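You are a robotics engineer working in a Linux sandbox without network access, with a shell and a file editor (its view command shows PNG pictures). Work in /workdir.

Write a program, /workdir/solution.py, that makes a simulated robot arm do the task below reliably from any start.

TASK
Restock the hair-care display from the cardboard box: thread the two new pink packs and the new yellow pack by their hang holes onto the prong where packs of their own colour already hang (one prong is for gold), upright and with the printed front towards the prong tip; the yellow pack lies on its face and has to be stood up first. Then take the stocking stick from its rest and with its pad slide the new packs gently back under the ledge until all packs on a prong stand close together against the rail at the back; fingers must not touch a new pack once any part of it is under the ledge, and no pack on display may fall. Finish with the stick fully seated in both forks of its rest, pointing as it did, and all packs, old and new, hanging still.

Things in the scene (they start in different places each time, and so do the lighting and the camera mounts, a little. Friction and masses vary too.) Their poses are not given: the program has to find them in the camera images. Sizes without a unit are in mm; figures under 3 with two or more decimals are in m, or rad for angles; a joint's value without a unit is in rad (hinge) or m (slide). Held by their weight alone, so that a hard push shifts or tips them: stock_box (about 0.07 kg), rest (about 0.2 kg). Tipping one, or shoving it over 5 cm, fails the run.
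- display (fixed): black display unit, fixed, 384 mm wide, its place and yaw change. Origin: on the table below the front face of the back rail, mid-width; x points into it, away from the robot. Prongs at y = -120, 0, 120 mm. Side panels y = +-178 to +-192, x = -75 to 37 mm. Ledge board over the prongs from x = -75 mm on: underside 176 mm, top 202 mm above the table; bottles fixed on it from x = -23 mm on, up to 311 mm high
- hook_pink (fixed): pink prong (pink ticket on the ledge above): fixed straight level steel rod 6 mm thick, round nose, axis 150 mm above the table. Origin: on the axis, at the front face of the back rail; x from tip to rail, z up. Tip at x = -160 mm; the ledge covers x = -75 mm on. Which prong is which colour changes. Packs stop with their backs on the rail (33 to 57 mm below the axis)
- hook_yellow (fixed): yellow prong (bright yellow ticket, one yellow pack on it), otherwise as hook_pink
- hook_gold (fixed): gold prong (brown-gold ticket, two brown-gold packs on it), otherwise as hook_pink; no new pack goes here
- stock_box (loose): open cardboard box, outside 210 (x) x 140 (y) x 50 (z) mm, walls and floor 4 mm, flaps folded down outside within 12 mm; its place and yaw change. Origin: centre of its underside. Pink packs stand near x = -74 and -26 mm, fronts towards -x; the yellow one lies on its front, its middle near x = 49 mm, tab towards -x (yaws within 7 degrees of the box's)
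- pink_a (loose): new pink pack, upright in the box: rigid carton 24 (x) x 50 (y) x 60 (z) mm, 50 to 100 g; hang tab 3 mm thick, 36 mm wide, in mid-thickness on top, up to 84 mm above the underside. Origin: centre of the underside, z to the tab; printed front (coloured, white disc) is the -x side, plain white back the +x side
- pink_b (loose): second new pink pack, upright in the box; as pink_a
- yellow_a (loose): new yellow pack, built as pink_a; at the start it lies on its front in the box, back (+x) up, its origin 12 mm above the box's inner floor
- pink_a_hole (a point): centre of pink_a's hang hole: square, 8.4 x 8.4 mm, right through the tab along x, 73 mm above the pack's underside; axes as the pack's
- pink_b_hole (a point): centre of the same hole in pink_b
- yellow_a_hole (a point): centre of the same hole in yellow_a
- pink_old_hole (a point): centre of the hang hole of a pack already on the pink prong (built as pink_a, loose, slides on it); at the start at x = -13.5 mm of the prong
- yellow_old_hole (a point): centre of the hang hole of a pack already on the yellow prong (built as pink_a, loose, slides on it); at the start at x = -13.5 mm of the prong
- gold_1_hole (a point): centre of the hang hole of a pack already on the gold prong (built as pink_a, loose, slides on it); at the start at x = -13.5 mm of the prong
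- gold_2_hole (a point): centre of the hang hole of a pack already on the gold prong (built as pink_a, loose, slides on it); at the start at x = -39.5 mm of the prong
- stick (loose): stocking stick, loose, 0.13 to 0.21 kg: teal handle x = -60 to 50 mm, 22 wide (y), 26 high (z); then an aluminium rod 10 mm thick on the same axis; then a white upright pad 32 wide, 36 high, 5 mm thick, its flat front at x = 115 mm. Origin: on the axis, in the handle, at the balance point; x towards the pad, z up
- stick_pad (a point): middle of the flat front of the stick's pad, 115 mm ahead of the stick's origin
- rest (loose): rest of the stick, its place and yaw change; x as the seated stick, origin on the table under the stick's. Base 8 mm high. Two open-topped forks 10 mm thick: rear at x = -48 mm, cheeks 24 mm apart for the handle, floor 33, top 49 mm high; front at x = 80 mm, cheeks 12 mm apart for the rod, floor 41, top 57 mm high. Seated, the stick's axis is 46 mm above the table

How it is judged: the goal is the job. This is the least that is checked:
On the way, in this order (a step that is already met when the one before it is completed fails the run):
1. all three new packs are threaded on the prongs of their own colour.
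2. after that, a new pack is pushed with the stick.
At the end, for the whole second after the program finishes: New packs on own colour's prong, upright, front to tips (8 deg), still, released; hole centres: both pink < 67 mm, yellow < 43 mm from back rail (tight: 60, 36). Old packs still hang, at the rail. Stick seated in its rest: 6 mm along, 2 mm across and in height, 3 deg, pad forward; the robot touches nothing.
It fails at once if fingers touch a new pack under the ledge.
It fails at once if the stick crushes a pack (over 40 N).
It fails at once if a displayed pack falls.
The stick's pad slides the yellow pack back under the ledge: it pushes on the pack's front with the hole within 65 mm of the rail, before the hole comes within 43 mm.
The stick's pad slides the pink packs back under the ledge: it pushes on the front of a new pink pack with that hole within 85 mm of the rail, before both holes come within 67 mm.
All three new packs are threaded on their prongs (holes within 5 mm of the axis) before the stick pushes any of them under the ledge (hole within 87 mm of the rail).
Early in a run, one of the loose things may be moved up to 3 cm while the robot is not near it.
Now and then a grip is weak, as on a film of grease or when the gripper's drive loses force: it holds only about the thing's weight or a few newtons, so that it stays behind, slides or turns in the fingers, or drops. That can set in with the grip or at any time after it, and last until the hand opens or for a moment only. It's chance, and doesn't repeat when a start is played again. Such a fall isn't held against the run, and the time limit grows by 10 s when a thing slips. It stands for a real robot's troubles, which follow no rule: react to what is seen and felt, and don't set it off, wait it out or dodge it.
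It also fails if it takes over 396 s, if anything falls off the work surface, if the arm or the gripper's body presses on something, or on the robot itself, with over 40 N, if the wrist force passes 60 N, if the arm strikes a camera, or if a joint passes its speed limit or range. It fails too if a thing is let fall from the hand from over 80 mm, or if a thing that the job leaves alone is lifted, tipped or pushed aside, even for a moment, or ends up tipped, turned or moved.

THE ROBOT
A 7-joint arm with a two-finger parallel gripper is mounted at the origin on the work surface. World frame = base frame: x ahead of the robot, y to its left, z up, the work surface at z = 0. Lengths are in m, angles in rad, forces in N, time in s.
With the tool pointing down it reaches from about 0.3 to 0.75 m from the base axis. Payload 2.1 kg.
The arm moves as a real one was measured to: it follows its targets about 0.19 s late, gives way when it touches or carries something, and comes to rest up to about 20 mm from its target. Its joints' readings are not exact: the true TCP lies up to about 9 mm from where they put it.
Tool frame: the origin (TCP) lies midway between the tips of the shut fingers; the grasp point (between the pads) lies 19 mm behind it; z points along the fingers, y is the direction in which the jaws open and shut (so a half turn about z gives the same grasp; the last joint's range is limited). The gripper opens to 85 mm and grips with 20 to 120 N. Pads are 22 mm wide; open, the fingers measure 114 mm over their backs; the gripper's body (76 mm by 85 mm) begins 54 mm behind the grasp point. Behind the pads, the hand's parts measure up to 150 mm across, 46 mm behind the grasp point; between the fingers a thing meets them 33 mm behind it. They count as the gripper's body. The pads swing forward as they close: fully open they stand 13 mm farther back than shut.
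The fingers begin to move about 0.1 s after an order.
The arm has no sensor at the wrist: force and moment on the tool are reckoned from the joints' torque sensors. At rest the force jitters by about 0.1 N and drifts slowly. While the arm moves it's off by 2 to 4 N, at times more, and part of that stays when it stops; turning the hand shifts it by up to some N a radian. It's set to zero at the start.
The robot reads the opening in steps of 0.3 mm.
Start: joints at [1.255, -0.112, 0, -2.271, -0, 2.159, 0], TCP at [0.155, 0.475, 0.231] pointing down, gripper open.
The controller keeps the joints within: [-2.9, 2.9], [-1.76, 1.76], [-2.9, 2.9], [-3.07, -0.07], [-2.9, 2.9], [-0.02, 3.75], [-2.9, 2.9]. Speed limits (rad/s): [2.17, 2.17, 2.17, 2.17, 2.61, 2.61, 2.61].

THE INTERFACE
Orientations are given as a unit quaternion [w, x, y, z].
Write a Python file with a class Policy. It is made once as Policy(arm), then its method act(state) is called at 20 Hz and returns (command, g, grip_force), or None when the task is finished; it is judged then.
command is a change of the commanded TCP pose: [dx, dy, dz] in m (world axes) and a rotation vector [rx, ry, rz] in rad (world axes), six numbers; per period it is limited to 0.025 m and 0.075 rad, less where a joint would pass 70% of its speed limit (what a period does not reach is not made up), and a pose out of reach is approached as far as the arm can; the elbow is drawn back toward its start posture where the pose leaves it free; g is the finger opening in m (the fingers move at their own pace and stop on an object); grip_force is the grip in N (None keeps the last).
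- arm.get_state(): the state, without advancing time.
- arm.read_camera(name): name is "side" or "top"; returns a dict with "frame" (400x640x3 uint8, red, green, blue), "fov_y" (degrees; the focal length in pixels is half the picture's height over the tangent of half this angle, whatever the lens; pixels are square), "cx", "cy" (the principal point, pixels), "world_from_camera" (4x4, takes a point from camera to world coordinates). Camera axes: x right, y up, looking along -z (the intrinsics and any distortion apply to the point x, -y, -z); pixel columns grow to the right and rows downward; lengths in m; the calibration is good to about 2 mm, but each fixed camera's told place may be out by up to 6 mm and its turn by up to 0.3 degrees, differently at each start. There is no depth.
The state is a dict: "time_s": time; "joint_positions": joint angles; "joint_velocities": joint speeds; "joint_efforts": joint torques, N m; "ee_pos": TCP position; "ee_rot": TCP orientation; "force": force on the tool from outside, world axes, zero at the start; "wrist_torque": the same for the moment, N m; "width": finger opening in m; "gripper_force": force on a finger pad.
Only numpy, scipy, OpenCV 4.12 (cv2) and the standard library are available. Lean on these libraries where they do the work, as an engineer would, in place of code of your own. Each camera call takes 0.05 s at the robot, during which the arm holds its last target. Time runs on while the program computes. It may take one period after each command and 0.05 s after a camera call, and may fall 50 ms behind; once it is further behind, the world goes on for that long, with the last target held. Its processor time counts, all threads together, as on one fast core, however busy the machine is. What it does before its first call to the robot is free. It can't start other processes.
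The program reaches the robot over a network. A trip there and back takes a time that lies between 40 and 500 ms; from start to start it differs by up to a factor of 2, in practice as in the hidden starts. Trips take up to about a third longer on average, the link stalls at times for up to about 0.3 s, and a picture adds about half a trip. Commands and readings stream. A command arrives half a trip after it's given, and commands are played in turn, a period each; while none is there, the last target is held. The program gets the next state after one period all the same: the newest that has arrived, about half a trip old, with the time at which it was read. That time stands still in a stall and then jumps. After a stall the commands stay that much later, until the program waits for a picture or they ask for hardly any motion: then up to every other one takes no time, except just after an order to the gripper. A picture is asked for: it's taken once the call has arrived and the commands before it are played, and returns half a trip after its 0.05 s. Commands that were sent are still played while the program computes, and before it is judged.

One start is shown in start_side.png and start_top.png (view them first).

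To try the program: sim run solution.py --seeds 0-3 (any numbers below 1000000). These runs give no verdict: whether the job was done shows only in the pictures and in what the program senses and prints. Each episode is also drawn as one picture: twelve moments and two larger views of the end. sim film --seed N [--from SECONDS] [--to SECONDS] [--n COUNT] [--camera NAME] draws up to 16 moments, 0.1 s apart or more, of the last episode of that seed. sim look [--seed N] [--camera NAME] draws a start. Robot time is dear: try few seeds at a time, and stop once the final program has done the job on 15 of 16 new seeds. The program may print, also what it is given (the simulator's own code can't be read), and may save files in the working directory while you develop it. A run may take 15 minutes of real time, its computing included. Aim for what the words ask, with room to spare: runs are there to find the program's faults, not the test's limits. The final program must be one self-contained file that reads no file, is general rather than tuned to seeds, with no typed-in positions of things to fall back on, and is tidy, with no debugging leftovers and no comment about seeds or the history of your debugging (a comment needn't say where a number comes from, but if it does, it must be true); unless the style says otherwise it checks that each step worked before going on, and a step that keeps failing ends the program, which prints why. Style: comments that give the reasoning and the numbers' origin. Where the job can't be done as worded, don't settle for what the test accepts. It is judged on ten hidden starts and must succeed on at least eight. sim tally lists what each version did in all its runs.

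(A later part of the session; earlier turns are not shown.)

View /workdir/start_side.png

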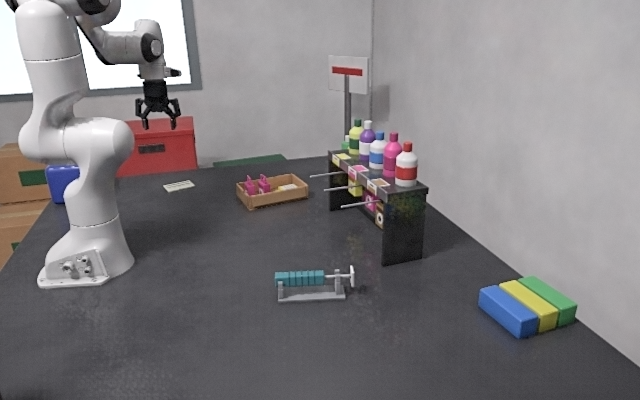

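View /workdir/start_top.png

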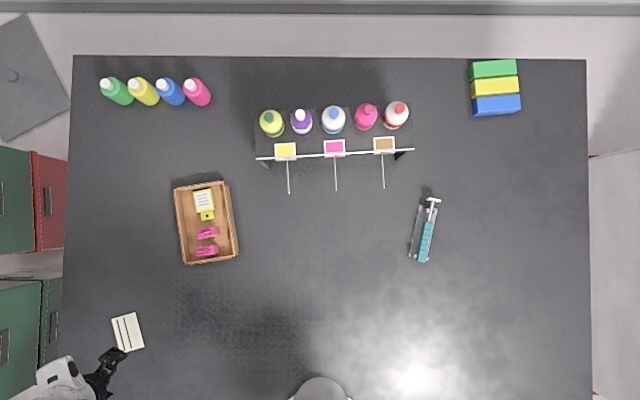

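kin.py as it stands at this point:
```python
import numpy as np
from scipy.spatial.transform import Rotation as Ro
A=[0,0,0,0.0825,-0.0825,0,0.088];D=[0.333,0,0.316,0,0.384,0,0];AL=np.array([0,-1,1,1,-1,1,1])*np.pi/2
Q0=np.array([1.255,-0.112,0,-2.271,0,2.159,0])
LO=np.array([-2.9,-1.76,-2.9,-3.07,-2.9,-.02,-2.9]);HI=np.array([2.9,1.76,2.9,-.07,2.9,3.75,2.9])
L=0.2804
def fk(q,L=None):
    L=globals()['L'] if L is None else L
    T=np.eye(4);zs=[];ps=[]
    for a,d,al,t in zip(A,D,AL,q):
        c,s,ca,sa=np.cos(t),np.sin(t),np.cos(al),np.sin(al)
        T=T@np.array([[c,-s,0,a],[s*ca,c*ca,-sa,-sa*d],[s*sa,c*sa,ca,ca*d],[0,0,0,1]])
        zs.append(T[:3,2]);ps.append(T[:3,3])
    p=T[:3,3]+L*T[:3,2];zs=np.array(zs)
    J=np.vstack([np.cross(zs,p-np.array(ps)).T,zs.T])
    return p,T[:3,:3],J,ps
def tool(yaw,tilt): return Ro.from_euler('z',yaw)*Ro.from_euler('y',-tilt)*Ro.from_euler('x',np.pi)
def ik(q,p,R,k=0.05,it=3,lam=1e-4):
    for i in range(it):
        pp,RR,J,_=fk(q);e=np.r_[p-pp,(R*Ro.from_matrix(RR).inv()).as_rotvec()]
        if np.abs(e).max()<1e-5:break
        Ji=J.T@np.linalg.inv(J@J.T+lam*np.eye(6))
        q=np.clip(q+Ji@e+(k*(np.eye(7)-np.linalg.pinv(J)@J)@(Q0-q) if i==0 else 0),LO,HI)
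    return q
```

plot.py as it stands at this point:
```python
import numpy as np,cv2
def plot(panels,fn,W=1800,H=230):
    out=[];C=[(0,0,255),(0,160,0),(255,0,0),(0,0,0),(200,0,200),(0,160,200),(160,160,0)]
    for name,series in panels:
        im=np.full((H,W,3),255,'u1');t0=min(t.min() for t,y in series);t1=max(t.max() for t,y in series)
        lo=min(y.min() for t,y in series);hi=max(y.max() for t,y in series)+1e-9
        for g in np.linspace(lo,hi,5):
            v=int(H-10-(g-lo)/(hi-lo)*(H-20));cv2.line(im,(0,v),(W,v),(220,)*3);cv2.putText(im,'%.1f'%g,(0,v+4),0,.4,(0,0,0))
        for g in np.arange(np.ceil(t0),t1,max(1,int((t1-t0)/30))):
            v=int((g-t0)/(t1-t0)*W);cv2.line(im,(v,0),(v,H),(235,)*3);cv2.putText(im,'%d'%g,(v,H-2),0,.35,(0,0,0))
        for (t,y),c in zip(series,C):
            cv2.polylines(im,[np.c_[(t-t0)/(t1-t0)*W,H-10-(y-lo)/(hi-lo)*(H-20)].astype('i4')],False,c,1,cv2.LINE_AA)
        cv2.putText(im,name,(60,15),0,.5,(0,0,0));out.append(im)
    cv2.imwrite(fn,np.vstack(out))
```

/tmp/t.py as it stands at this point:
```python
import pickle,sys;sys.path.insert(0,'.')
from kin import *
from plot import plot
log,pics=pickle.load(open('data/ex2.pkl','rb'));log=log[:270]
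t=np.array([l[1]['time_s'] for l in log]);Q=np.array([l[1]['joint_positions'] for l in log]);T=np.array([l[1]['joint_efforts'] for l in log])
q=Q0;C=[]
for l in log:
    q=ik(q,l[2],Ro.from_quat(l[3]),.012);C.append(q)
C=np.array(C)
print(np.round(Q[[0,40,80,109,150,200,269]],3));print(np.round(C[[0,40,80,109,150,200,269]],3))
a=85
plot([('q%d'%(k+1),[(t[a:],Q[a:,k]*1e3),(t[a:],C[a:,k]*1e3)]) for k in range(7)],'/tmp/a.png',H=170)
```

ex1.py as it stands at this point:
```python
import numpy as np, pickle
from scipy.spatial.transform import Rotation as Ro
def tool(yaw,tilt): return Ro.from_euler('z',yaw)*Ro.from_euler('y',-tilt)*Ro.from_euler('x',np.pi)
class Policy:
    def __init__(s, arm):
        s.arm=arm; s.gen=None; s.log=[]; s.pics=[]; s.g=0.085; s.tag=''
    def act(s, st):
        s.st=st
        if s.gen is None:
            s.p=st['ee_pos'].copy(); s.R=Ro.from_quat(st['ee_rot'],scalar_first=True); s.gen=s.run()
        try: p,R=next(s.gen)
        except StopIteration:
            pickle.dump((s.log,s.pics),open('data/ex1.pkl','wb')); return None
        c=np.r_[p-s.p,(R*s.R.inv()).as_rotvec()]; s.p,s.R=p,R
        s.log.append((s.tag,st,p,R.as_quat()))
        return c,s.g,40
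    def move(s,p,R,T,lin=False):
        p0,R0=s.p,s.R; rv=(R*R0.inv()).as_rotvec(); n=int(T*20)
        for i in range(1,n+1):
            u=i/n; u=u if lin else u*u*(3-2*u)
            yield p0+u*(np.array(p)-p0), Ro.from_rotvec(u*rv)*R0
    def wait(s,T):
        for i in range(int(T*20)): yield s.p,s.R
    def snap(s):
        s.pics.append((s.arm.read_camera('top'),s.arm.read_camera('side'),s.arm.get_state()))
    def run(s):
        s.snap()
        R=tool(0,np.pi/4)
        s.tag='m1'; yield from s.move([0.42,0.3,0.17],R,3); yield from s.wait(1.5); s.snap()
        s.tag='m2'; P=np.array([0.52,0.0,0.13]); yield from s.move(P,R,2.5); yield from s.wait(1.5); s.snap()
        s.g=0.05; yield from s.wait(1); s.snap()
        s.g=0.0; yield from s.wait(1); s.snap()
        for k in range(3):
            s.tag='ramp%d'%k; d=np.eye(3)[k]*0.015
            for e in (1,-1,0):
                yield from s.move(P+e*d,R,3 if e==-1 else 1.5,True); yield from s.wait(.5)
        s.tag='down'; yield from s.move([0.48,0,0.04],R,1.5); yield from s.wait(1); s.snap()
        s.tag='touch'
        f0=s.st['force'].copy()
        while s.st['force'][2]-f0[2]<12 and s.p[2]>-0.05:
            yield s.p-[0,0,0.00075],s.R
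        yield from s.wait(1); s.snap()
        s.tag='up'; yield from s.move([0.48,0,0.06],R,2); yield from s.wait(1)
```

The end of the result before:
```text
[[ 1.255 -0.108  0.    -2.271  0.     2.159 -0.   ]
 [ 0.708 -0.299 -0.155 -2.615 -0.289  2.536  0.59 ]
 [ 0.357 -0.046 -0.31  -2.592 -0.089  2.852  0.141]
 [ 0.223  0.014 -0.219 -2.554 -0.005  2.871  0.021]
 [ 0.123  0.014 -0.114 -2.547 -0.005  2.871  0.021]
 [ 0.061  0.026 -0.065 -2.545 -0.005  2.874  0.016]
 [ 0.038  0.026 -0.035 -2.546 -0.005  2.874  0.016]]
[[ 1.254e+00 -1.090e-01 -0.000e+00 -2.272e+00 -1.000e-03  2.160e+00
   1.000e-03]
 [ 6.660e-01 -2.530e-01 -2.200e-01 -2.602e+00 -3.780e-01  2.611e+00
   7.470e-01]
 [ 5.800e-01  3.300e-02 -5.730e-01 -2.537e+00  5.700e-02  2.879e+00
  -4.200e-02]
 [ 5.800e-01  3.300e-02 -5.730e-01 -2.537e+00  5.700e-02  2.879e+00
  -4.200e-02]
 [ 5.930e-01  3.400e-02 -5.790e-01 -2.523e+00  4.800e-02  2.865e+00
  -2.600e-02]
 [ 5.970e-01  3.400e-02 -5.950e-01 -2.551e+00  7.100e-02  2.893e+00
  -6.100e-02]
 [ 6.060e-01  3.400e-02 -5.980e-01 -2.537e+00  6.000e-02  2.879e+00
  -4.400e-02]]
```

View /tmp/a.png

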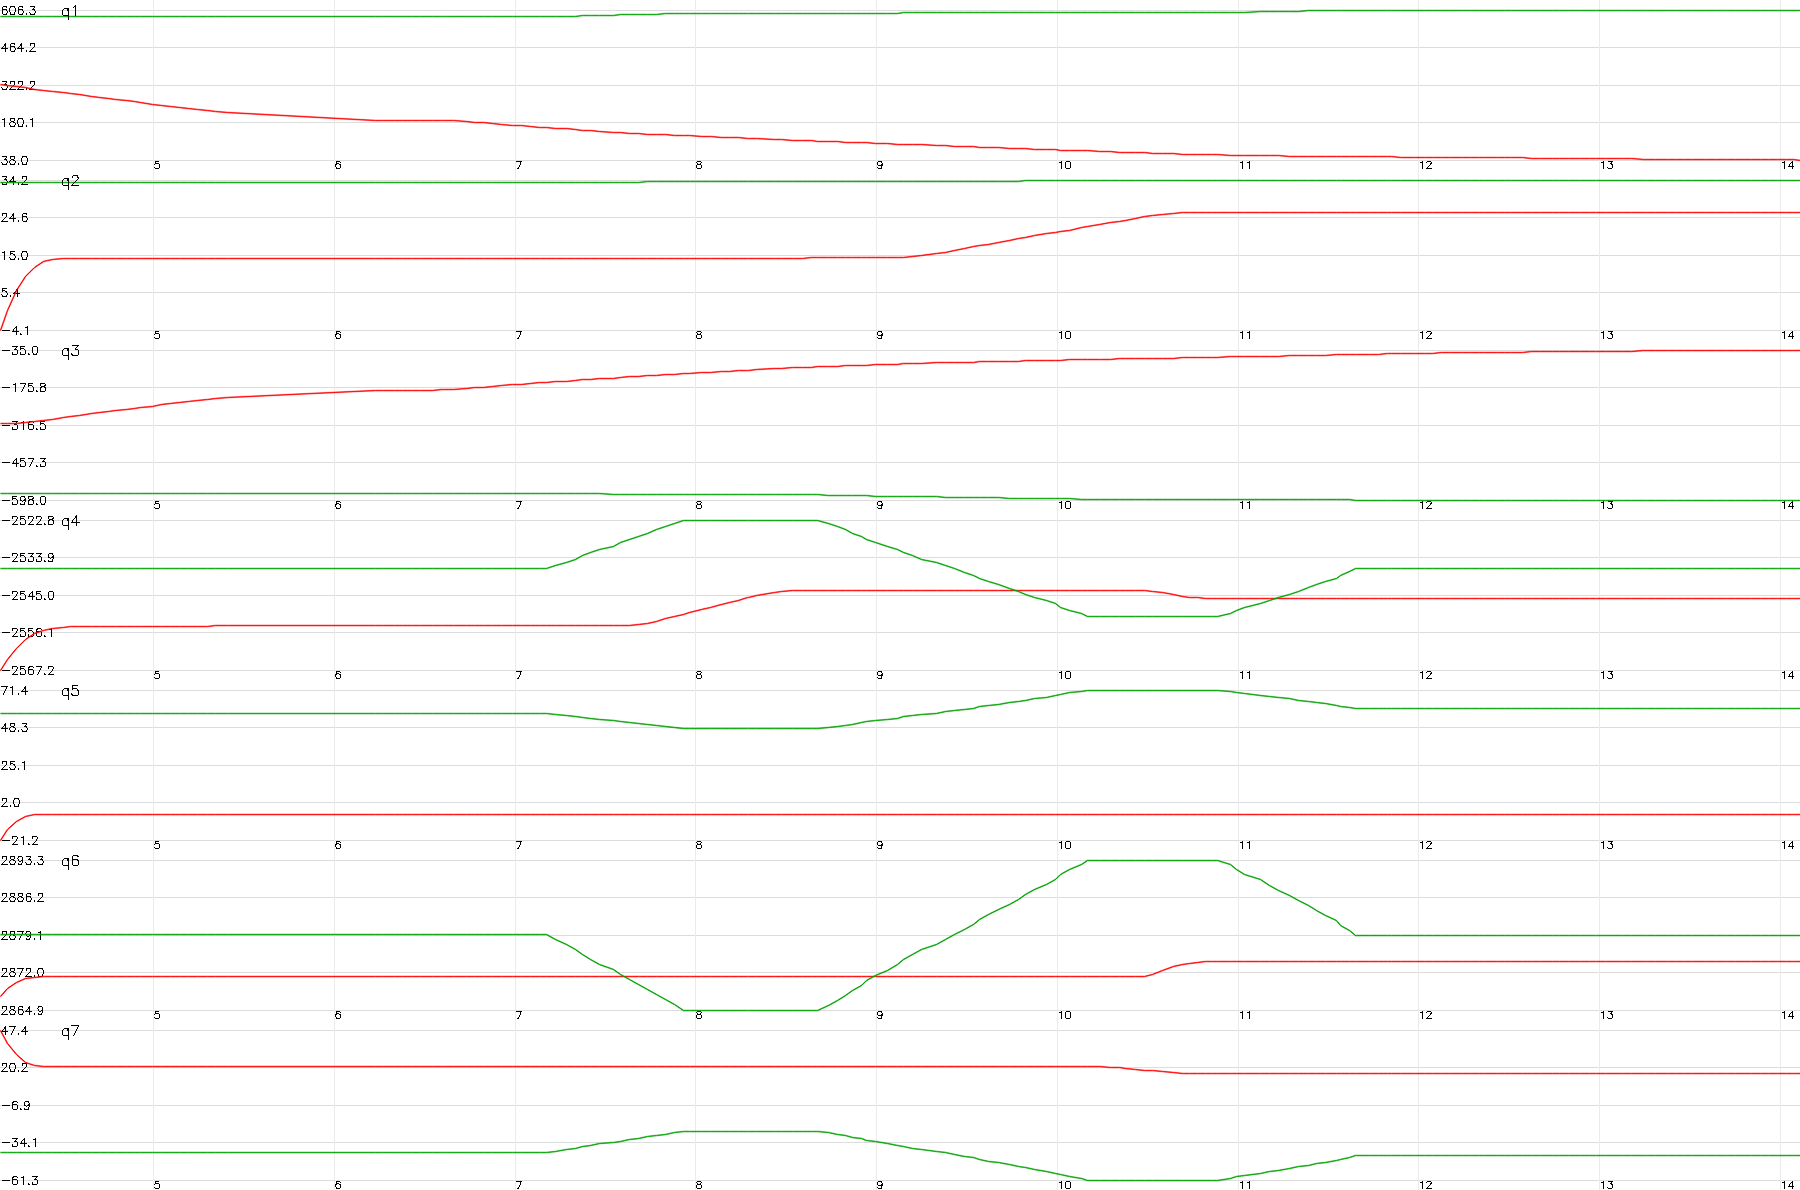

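```bash
cd /workdir; cat >> kin.py <<'E'
def ik(q,p,R,k=0.018,it=2,lam=1e-4):
    for i in range(it):
        pp,RR,J,_=fk(q);e=np.r_[p-pp,(R*Ro.from_matrix(RR).inv()).as_rotvec()]
        Ji=J.T@np.linalg.inv(J@J.T+lam*np.eye(6))
        g=np.zeros(7);g[2]=-q[2]
        q=np.clip(q+Ji@e+(2*k*(np.eye(7)-np.linalg.pinv(J)@J)@g if i==0 else 0),LO,HI)
    return q
class Plant:
    def __init__(s,q,x):
        s.q=q.copy();s.v=np.zeros(7);s.x=x
    def step(s,qd,n=2):
        x=s.x;J=fk(s.q,0.107)[2]
        K=J.T@np.diag([x[0]]*3+[x[1]]*3)@J+np.diag([40,30,50,25,35,25,10])*x[2]
        D=J.T@np.diag([37]*3+[2]*3)@J*x[3]+np.diag([4,6,5,5,3,2,1])*x[4];f=x[5:12];h=.05/n
        for i in range(n):
            A=D+h*K;t=K@(qd-s.q);v=s.v
            for it in range(6):
                for j in range(7):
                    r=t[j]-A[j]@v+A[j,j]*v[j];v[j]=np.sign(r)*max(abs(r)-f[j],0)/A[j,j]
            s.q=s.q+h*v
        return s.q
E
cat > /tmp/t.py <<'E'
import pickle,sys;sys.path.insert(0,'.')
from kin import *
from plot import plot
from scipy.optimize import least_squares
np.set_printoptions(precision=3,suppress=True,linewidth=200)
log,pics=pickle.load(open('data/ex2.pkl','rb'));log=log[:270]
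t=np.array([l[1]['time_s'] for l in log]);Q=np.array([l[1]['joint_positions'] for l in log]);P=np.array([l[1]['ee_pos'] for l in log])
E=np.array([(Ro.from_quat(l[1]['ee_rot'],scalar_first=True)*tool(0,.314).inv()).as_rotvec() for l in log])
q=Q0;C=[]
for l in log:
    q=ik(q,l[2],Ro.from_quat(l[3]));C.append(q)
C=np.array(C);print(np.c_[Q,C][[40,80,109,150,200,269]])
def sim(x):
    pl=Plant(Q[0],x);S=np.array([pl.step(c).copy() for c in C]);i=np.arange(len(S))
    S=np.array([np.interp(i-x[12],i,s) for s in S.T]).T;F=[fk(s) for s in S]
    return S,np.array([f[0] for f in F]),(Ro.from_matrix([f[1] for f in F])*tool(0,.314).inv()).as_rotvec()
w=np.where(np.arange(270)>90,1,.2)[:,None]
def res(z):
    S,p,e=sim(np.exp(z));return np.r_[((p-P)*w).ravel()*1e3,((e-E)*w).ravel()*200,.5*(z-z0)]
z0=np.log([400,15,1,1,1,1,1,1,1,.4,.4,.3,4])
r=least_squares(res,z0,diff_step=None,x_scale=1,max_nfev=15,jac=lambda z:np.array([(res(z+d)-res(z))/.03 for d in np.eye(13)*.03]).T);x=np.exp(r.x);print(x,np.sqrt(np.mean(r.fun**2)))
S,p,e=sim(x);a=85
plot([('xyz'[k],[(t[a:],P[a:,k]*1e3),(t[a:],p[a:,k]*1e3)]) for k in range(3)]+[('r'+'xyz'[k],[(t[a:],E[a:,k]*1e3),(t[a:],e[a:,k]*1e3)]) for k in range(3)],'/tmp/a.png',H=150)
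E
time python3 /tmp/t.py
```

View /tmp/a.png

```text
[[ 0.708 -0.299 -0.155 -2.615 -0.289  2.536  0.59   0.611 -0.251 -0.164 -2.604 -0.352  2.615  0.729]
 [ 0.357 -0.046 -0.31  -2.592 -0.089  2.852  0.141  0.313  0.029 -0.31  -2.538  0.028  2.88  -0.021]
 [ 0.223  0.014 -0.219 -2.554 -0.005  2.871  0.021  0.187  0.028 -0.185 -2.538  0.016  2.88  -0.012]
 [ 0.123  0.014 -0.114 -2.547 -0.005  2.871  0.021  0.095  0.028 -0.087 -2.523 -0.001  2.865  0.009]
 [ 0.061  0.026 -0.065 -2.545 -0.005  2.874  0.016  0.032  0.028 -0.039 -2.552  0.013  2.894 -0.018]
 [ 0.038  0.026 -0.035 -2.546 -0.005  2.874  0.016  0.011  0.028 -0.01  -2.538  0.001  2.88  -0.001]]
[1137.546   10.513    3.118    0.346    3.178    4.866    1.071    4.553    4.356    1.382    1.54     0.785    9.012] 0.4904007945908037

real	0m26.783s
user	0m29.315s
sys	0m0.070s
```

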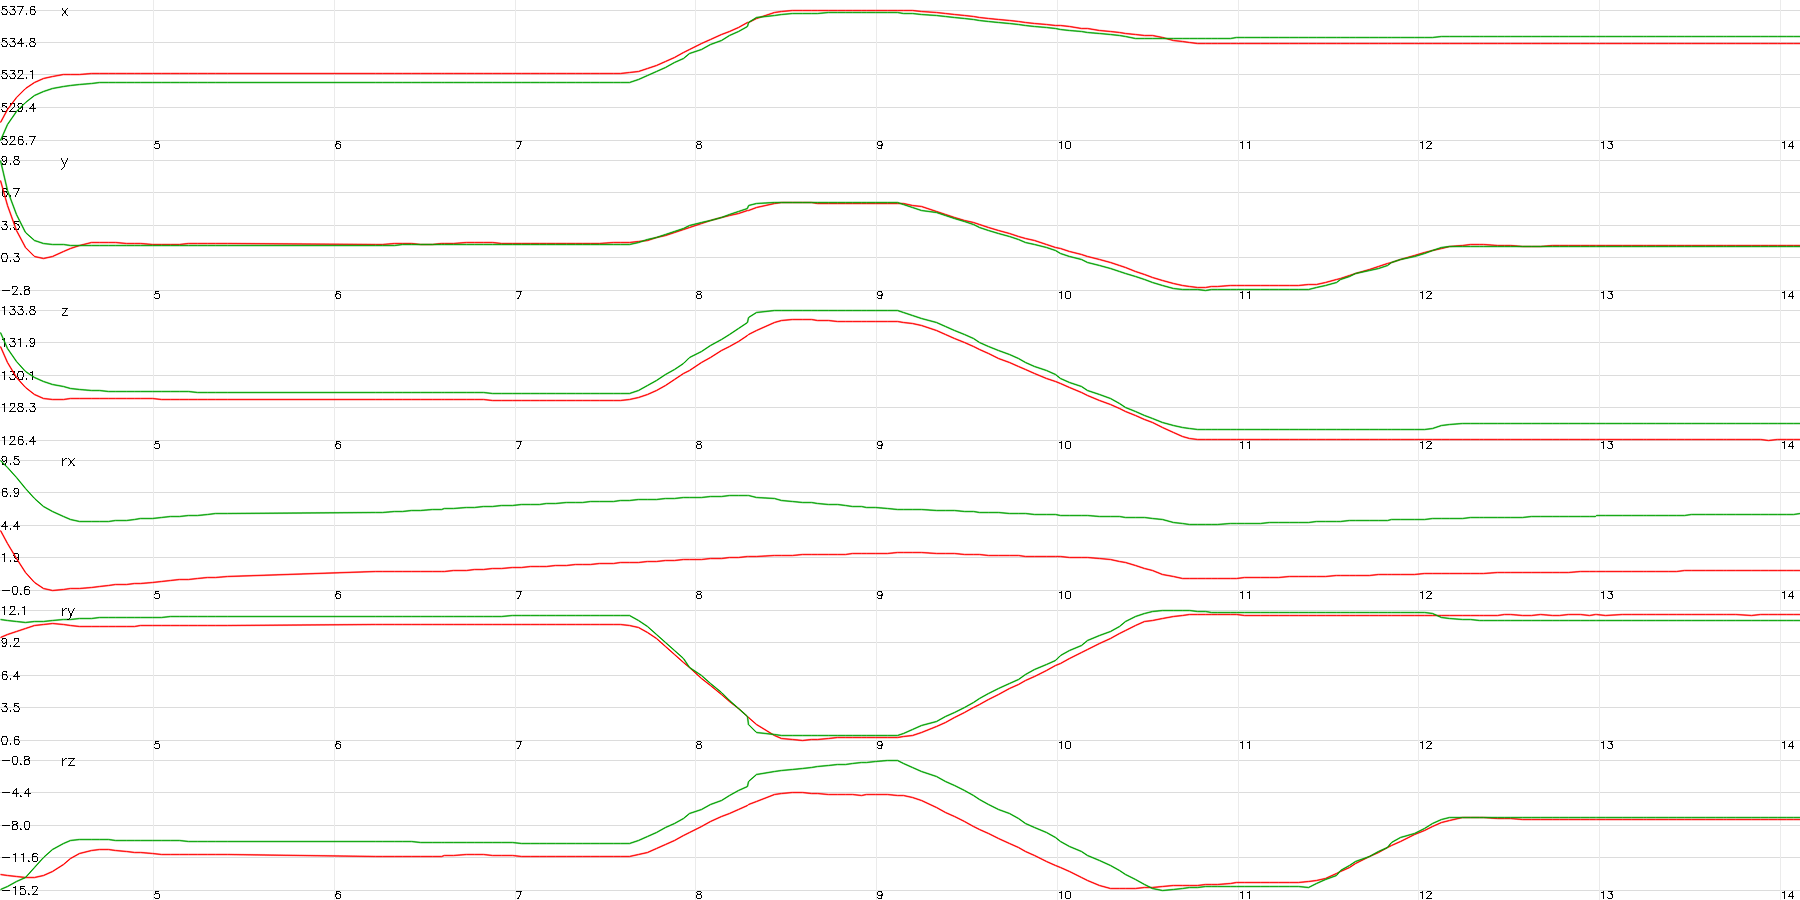

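```bash
cd /workdir; python3 - <<'E'
s=open('ex1.py').read()
s=s[:s.index('    def run(s):')].replace("'data/ex1.pkl'","'data/ex3_%08x.pkl'%(hash(float(s.pics[0][0]['world_from_camera'][0,3]))&0xffffffff)")
s=s+'''    def run(s):
        rng=np.random.default_rng(0); s.snap()
        for P,yaw,tilt in (([.38,.3,.13],.3,10),([.55,.12,.12],0,18),([.40,0,.05],0,10),([.45,-.27,.13],-.1,10)):
            R=tool(yaw,np.radians(tilt));P=np.array(P);s.g=.085
            s.tag='m'; yield from s.move(P,R,2.5); yield from s.wait(1.); s.snap(); s.g=.05; yield from s.wait(.6); s.snap()
            s.tag='id'
            for i in range(6):
                yield from s.move(P+rng.uniform(-1,1,3)*.014,Ro.from_rotvec(rng.uniform(-1,1,3)*.02*(i%2))*R,1.2); yield from s.wait(.3)
            yield from s.wait(.5); s.snap()
'''
open('ex3.py','w').write(s)
E
sim run ex3.py --seeds 6; sim run ex3.py --seeds 3; ls data
cat > /tmp/t.py <<'E'
import pickle,numpy as np,cv2,glob
def pr(c,P):
    T=np.linalg.inv(c['world_from_camera']);q=T[:3,:3]@P+T[:3,3];f=200/np.tan(np.radians(c['fov_y'])/2)
    return np.array([c['cx']+f*q[0]/-q[2],c['cy']+f*q[1]/q[2]])
rows=[]
for f in glob.glob('data/ex3*'):
  log,pics=pickle.load(open(f,'rb'))
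  for k in (0,1):
    r=[]
    for i in (1,4,5,7,10):
        c=pics[i][k];u=pr(c,pics[i][2]['ee_pos']);x,y=u.astype(int)-[47,(30,60)[k]]
        im=cv2.resize(c['frame'][y:y+80,x:x+95,::-1],None,fx=4,fy=4,interpolation=cv2.INTER_CUBIC)
        cv2.circle(im,tuple(((u-[x,y]+.5)*4).astype(int)),3,(0,0,255),-1);r.append(im)
    rows.append(np.hstack(r))
cv2.imwrite('/tmp/a.png',np.vstack(rows))
E
python3 /tmp/t.py
```

View /tmp/a.png

```text
seed 6: ran (68.24 s, 0.07 s of it while the program computed)
  peaks (forces smoothed over 0.04 s; joint_speed as a share of its limit): {'wrist_N': 1.16, 'joint_speed': 0.15}
seed 6 drawn, picture: /workdir/pics/film_15_6.png
1 run
seed 3: ran (63.83 s, 0.07 s of it while the program computed)
  peaks (forces smoothed over 0.04 s; joint_speed as a share of its limit): {'wrist_N': 0.53, 'joint_speed': 0.15}
seed 3 drawn, picture: /workdir/pics/film_16_3.png
1 run
ex1.pkl
ex2.pkl
ex3_67b73800.pkl
ex3_fce1ca00.pkl
g_0d201265.pkl
g_60fc546e.pkl
g_6209a543.pkl
g_74299327.pkl
g_77fe8784.pkl
g_a4d3c4f7.pkl
g_bb14c63b.pkl
g_bb4dfa64.pkl
g_bdd807af.pkl
g_c0cd29fb.pkl
g_c89e44e4.pkl
g_fbed77b2.pkl
```

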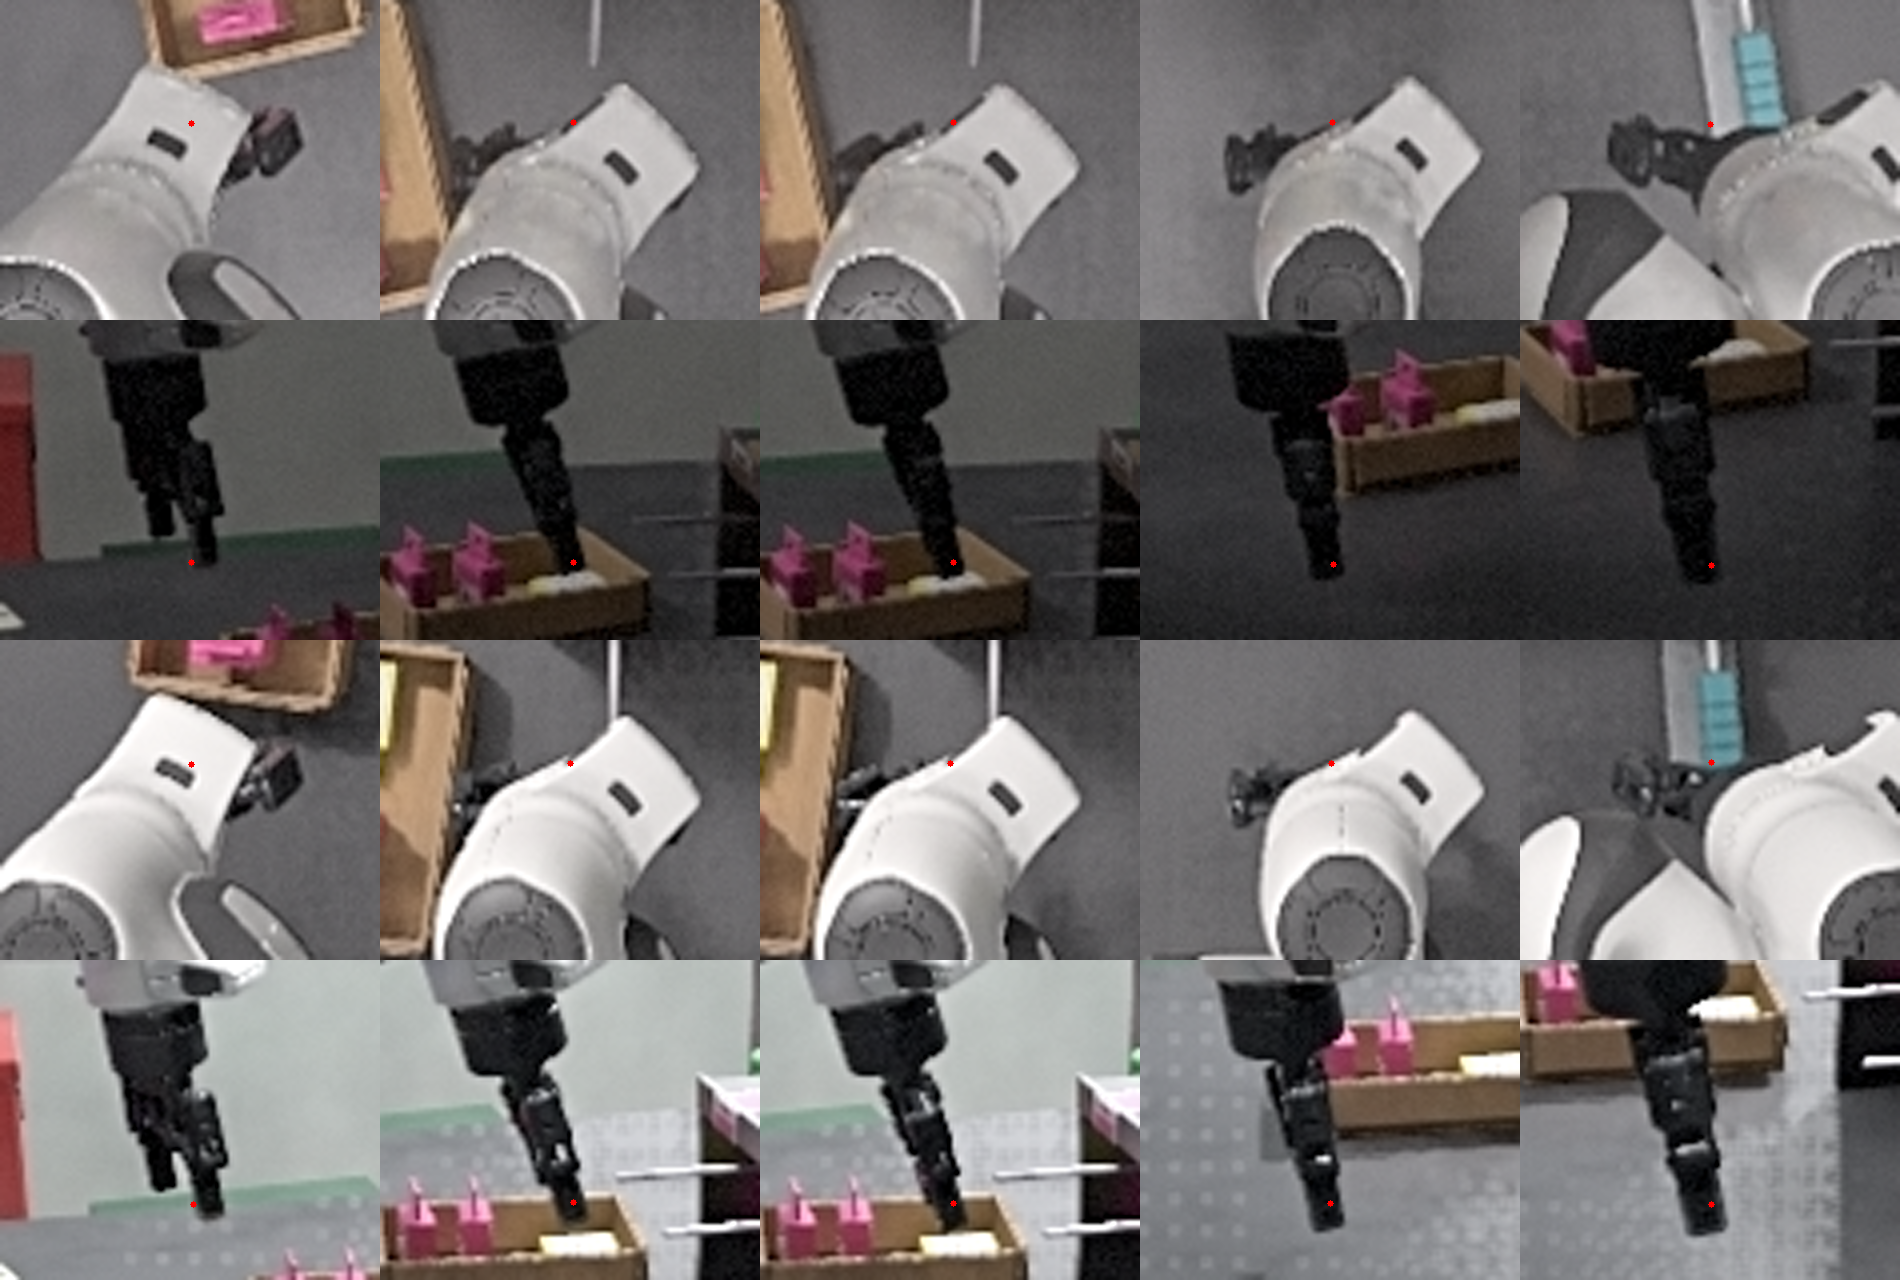

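```bash
cd /workdir; cat > /tmp/t.py <<'E'
import pickle,sys,glob;sys.path.insert(0,'.')
from kin import *
from plot import plot
from scipy.optimize import least_squares
from multiprocessing import Pool
np.set_printoptions(precision=3,suppress=True,linewidth=200)
log,pics=pickle.load(open(sorted(glob.glob('data/ex3*'))[int(sys.argv[1])],'rb'))
t=np.array([l[1]['time_s'] for l in log]);Q=np.array([l[1]['joint_positions'] for l in log]);P=np.array([l[1]['ee_pos'] for l in log])
RR=Ro.from_quat([l[1]['ee_rot'] for l in log],scalar_first=True)
q=Q0;C=[]
for l in log:
    q=ik(q,l[2],Ro.from_quat(l[3]));C.append(q)
C=np.array(C);print(np.c_[Q,C][80::130])
tag=np.array([l[0]=='id' for l in log]);w=np.where(tag,1,.15)[:,None]
def sim(x):
    pl=Plant(Q[0],x);S=np.array([pl.step(c,1).copy() for c in C]);i=np.arange(len(S))
    S=np.array([np.interp(i-x[12],i,s) for s in S.T]).T;F=[fk(s) for s in S]
    return S,np.array([f[0] for f in F]),(Ro.from_matrix([f[1] for f in F])*RR.inv()).as_rotvec()
def res(z):
    S,p,e=sim(np.exp(z));return np.r_[((p-P)*w).ravel()*1e3,(e*w).ravel()*200,1*(z-z0)]
z0=np.log([750,15,2,1,2,2,2,2,2,.8,.8,.5,7])
pool=Pool(4)
def jac(z):
    r=pool.map(res,[z]+[z+d for d in np.eye(13)*.03]);return ((np.array(r[1:])-r[0])/.03).T
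r=least_squares(res,z0,max_nfev=15,jac=jac,loss='soft_l1');x=np.exp(r.x);print(repr(x),np.sqrt(np.mean(r.fun**2)))
S,p,e=sim(x);CP=np.array([l[2] for l in log]);CP=CP[np.maximum(np.arange(len(t))-9,0)];i=np.arange(len(t))*.05
plot([('xyz'[k],[(i,np.clip((P-CP)[:,k]*1e3,-12,12)),(i,np.clip((p-CP)[:,k]*1e3,-12,12))]) for k in range(3)],'/tmp/a%s.png'%sys.argv[1],H=200)
E
export OMP_NUM_THREADS=1 OPENBLAS_NUM_THREADS=1; python3 /tmp/t.py 0;python3 /tmp/t.py 1
cat > /tmp/u.py <<'E'
import sys;sys.path.insert(0,'.')
from kin import *
np.set_printoptions(precision=2,suppress=True,linewidth=200)
def go(q,p0,R0,p,R,n=40):
    rv=(R*R0.inv()).as_rotvec();mx=0
    for u in np.linspace(0,1,n):
        u=u*u*(3-2*u);q1=ik(q,p0+u*(p-p0),Ro.from_rotvec(u*rv)*R0);mx=max(mx,np.abs(q1-q).max()*20);q=q1
    return q,mx
for t in (15,20,25,30,35):
    print(t)
    for name,p,yaw in (('box',[.41,.27,.04],20),('box',[.43,.3,.04],-20),('box',[.45,.3,.04],0),('yel',[.55,.3,.01],15),('pr+',[.56,.14,.12],-6),('pr+',[.56,.14,.12],6),('pr0',[.56,0.02,.12],0),('pr-',[.56,-.14,.12],5),('tab',[.52,0,.03],0),('stick',[.44,-.27,.03],-15),('stick',[.44,-.27,.03],15),('push',[.42,0.02,.10],0),('showbox',[.4,.28,.16],35)):
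        q=Q0;p0,R0,_,_=fk(q);R0=Ro.from_matrix(R0);p=np.array(p);R=tool(np.radians(yaw),0);q,_=go(q,p0,R0,p,R,200)
        R1=tool(np.radians(yaw),np.radians(t));q,mx=go(q,p,R,p,R1)
        for i in range(100): q=ik(q,p,R1)
        print('  ',name,yaw,q,'%.1f'%mx,'%.3f'%np.linalg.svd(fk(q)[2])[1][-1])
E
python3 /tmp/u.py
```

View /tmp/a1.png

```text
[[ 0.797 -0.075 -0.114 -2.578 -0.141  2.65   0.488  0.768 -0.072 -0.086 -2.582 -0.156  2.668  0.514]
 [ 0.692 -0.05  -0.005 -2.592 -0.139  2.684  0.488  0.685 -0.067 -0.002 -2.588 -0.153  2.668  0.51 ]
 [ 0.374  0.097 -0.152 -2.47  -0.191  2.856  0.423  0.321  0.111 -0.106 -2.453 -0.204  2.865  0.406]
 [ 0.271  0.102 -0.064 -2.473 -0.217  2.879  0.42   0.215  0.096 -0.022 -2.485 -0.223  2.896  0.421]
 [ 0.141 -0.01  -0.138 -2.851 -0.058  2.997  0.069  0.069 -0.039 -0.073 -2.874 -0.016  3.009  0.011]
 [ 0.088 -0.038 -0.075 -2.866 -0.027  2.998  0.026  0.034  0.007 -0.001 -2.838  0.049  3.007 -0.027]
 [-0.222 -0.031 -0.24  -2.595  0.133  2.743 -0.491 -0.329  0.029 -0.216 -2.462  0.171  2.642 -0.591]
 [-0.51   0.022 -0.054 -2.442  0.134  2.627 -0.561 -0.542  0.006 -0.025 -2.444  0.152  2.601 -0.592]]
array([1574.372,   38.339,    3.512,    1.639,    1.426,    3.778,    3.628,    1.981,    3.73 ,    2.736,    2.333,    1.684,    8.011]) 1.1779082059304489
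[[ 0.8   -0.075 -0.117 -2.578 -0.141  2.65   0.488  0.768 -0.072 -0.086 -2.582 -0.156  2.668  0.514]
 [ 0.692 -0.05  -0.005 -2.592 -0.139  2.684  0.488  0.685 -0.067 -0.002 -2.588 -0.153  2.668  0.51 ]
 [ 0.377  0.097 -0.154 -2.47  -0.191  2.856  0.423  0.321  0.111 -0.106 -2.453 -0.204  2.865  0.406]
 [ 0.276  0.102 -0.063 -2.472 -0.217  2.879  0.42   0.215  0.096 -0.022 -2.485 -0.223  2.896  0.421]
 [ 0.143 -0.009 -0.137 -2.847 -0.06   2.996  0.075  0.069 -0.039 -0.073 -2.874 -0.016  3.009  0.011]
 [ 0.088 -0.038 -0.076 -2.866 -0.028  2.998  0.026  0.034  0.007 -0.001 -2.838  0.049  3.007 -0.027]
 [-0.195 -0.035 -0.232 -2.629  0.125  2.775 -0.458 -0.329  0.029 -0.216 -2.462  0.171  2.642 -0.591]
 [-0.509  0.022 -0.055 -2.442  0.133  2.627 -0.559 -0.542  0.006 -0.025 -2.444  0.152  2.601 -0.592]]
array([815.461,  19.086,   1.596,   1.576,   1.263,   2.107,   1.795,   1.249,   1.769,   1.233,   1.064,   0.786,  10.082]) 1.1807552758498663
15
   box 20 [ 0.64  0.18 -0.1  -2.63 -0.41  3.06  0.6 ] 0.3 0.087
   box -20 [ 0.7   0.27 -0.06 -2.41 -0.58  2.77  1.52] 0.4 0.167
   box 0 [ 0.67  0.28 -0.09 -2.42 -0.51  2.9   1.07] 0.3 0.142
   yel 15 [ 0.59  0.52 -0.09 -2.17 -0.12  2.93  0.37] 0.3 0.194
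   pr+ -6 [ 0.28  0.16 -0.02 -2.35 -0.23  2.74  0.56] 0.3 0.194
   pr+ 6 [ 0.26  0.15 -0.02 -2.37 -0.1   2.78  0.23] 0.3 0.191
   pr0 0 [ 0.05  0.11 -0.01 -2.43 -0.02  2.8   0.06] 0.3 0.182
   pr- 5 [-0.25  0.16 -0.01 -2.35  0.23  2.75 -0.54] 0.3 0.193
   tab 0 [ 0.05  0.27 -0.04 -2.55  0.08  3.08 -0.06] 0.3 0.119
   stick -15 [-0.55  0.26  0.05 -2.53  0.49  3.04 -0.73] 0.3 0.101
   stick 15 [-0.58  0.27  0.03 -2.45  0.67  2.84 -1.44] 0.4 0.138
   push 0 [ 0.05 -0.19 -0.01 -2.88 -0.07  2.96  0.11] 0.3 0.142
   showbox 35 [ 0.62 -0.17 -0.01 -2.64 -0.    2.74  0.  ] 0.3 0.212
20
   box 20 [ 1.04  0.22 -0.52 -2.67 -0.54  3.22  0.74] 0.7 0.064
   box -20 [ 0.72  0.27 -0.07 -2.42 -0.81  2.76  1.75] 0.6 0.150
   box 0 [ 0.71  0.28 -0.15 -2.43 -0.85  2.95  1.39] 0.6 0.106
   yel 15 [ 0.68  0.52 -0.17 -2.23 -0.14  3.08  0.42] 0.4 0.169
   pr+ -6 [ 0.27  0.14 -0.03 -2.41 -0.41  2.86  0.73] 0.4 0.143
   pr+ 6 [ 0.26  0.14 -0.02 -2.44 -0.19  2.92  0.31] 0.4 0.135
   pr0 0 [ 0.05  0.1  -0.02 -2.5  -0.05  2.95  0.08] 0.4 0.124
   pr- 5 [-0.24  0.14  0.   -2.41  0.41  2.86 -0.7 ] 0.4 0.140
   tab 0 [ 0.01  0.28  0.01 -2.61  0.14  3.24 -0.11] 0.5 0.096
   stick -15 [-0.72  0.28  0.27 -2.53  0.92  3.15 -1.13] 0.6 0.059
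   stick 15 [-0.6   0.27  0.04 -2.45  0.95  2.85 -1.72] 0.7 0.120
   push 0 [ 0.02 -0.19 -0.   -2.94 -0.17  3.11  0.18] 0.4 0.085
   showbox 35 [ 0.62 -0.19 -0.01 -2.72 -0.    2.87  0.  ] 0.4 0.165
25
   box 20 [ 1.14  0.25 -0.43 -2.74  0.24  3.39  0.15] 1.2 0.069
   box -20 [ 0.75  0.27 -0.08 -2.41 -1.02  2.73  1.96] 0.8 0.146
   box 0 [ 0.76  0.29 -0.21 -2.42 -1.21  2.96  1.74] 0.8 0.090
   yel 15 [ 0.81  0.54 -0.28 -2.29 -0.02  3.23  0.36] 0.6 0.158
   pr+ -6 [ 0.26  0.14 -0.05 -2.44 -0.71  2.95  0.99] 0.7 0.099
   pr+ 6 [ 0.26  0.13 -0.05 -2.49 -0.41  3.05  0.5 ] 0.5 0.081
   pr0 0 [ 0.05  0.09 -0.03 -2.57 -0.13  3.1   0.15] 0.5 0.068
   pr- 5 [-0.22  0.14  0.02 -2.44  0.71  2.96 -0.97] 0.7 0.097
   tab 0 [-0.03  0.3   0.04 -2.66  0.06  3.4  -0.06] 0.6 0.111
   stick -15 [-1.23  0.36  0.65 -2.65  0.23  3.36 -0.63] 1.3 0.101
   stick 15 [-0.62  0.27  0.05 -2.45  1.21  2.81 -1.98] 0.9 0.118
   push 0 [-0.18 -0.17  0.18 -3.   -0.22  3.27  0.23] 0.5 0.045
   showbox 35 [ 0.62 -0.2  -0.01 -2.79 -0.01  3.02  0.01] 0.5 0.117
30
   box 20 [ 1.03  0.29 -0.28 -2.78  0.33  3.56  0.09] 1.6 0.093
   box -20 [ 0.78  0.28 -0.08 -2.41 -1.19  2.68  2.15] 1.0 0.151
   box 0 [ 1.21  0.36 -0.66 -2.41 -1.41  3.05  2.03] 1.1 0.069
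   yel 15 [ 0.87  0.57 -0.28 -2.33  0.19  3.37  0.2 ] 0.7 0.150
   pr+ -6 [ 0.24  0.14 -0.06 -2.43 -1.13  3.    1.38] 1.2 0.078
   pr+ 6 [ 0.31  0.15 -0.19 -2.48 -0.96  3.16  0.99] 1.0 0.044
   pr0 0 [ 0.27  0.11 -0.26 -2.62 -0.15  3.25  0.17] 0.7 0.036
   pr- 5 [-0.2   0.15  0.04 -2.43  1.14  3.01 -1.36] 1.2 0.075
   tab 0 [-0.03  0.34  0.03 -2.7   0.03  3.57 -0.03] 0.7 0.139
   stick -15 [-1.21  0.39  0.53 -2.7  -0.14  3.51 -0.36] 1.9 0.107
   stick 15 [-0.65  0.28  0.05 -2.44  1.4   2.76 -2.19] 1.2 0.127
   push 0 [-0.03 -0.12  0.14 -3.05  0.13  3.45 -0.02] 1.1 0.076
   showbox 35 [ 0.62 -0.2  -0.01 -2.85 -0.03  3.18  0.02] 0.6 0.076
35
   box 20 [ 0.99  0.35 -0.22 -2.8   0.32  3.72  0.13] 1.9 0.120
   box -20 [ 0.82  0.29 -0.08 -2.41 -1.32  2.61  2.3 ] 1.2 0.162
   box 0 [ 1.78  0.65 -1.08 -2.59 -0.39  3.36  1.32] 1.4 0.141
   yel 15 [ 0.84  0.6  -0.22 -2.35  0.32  3.53  0.1 ] 0.8 0.147
   pr+ -6 [ 0.24  0.15 -0.07 -2.4  -1.56  2.99  1.79] 1.9 0.077
   pr+ 6 [ 1.    0.22 -0.74 -2.61 -0.12  3.38  0.33] 2.1 0.060
   pr0 0 [ 0.17  0.14 -0.1  -2.67  0.12  3.42 -0.04] 1.0 0.064
   pr- 5 [-0.2   0.15  0.04 -2.39  1.58  3.   -1.79] 1.9 0.075
   tab 0 [-0.02  0.4   0.03 -2.73  0.02  3.74 -0.02] 0.9 0.163
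   stick -15 [-1.17  0.44  0.44 -2.72 -0.25  3.66 -0.3 ] 2.4 0.123
   stick 15 [-0.69  0.28  0.05 -2.44  1.55  2.69 -2.36] 1.4 0.140
   push 0 [ 0.04 -0.05  0.08 -3.07  0.13  3.65 -0.02] 1.5 0.103
   showbox 35 [ 0.59 -0.17  0.01 -2.91 -0.04  3.34  0.03] 0.8 0.061
```

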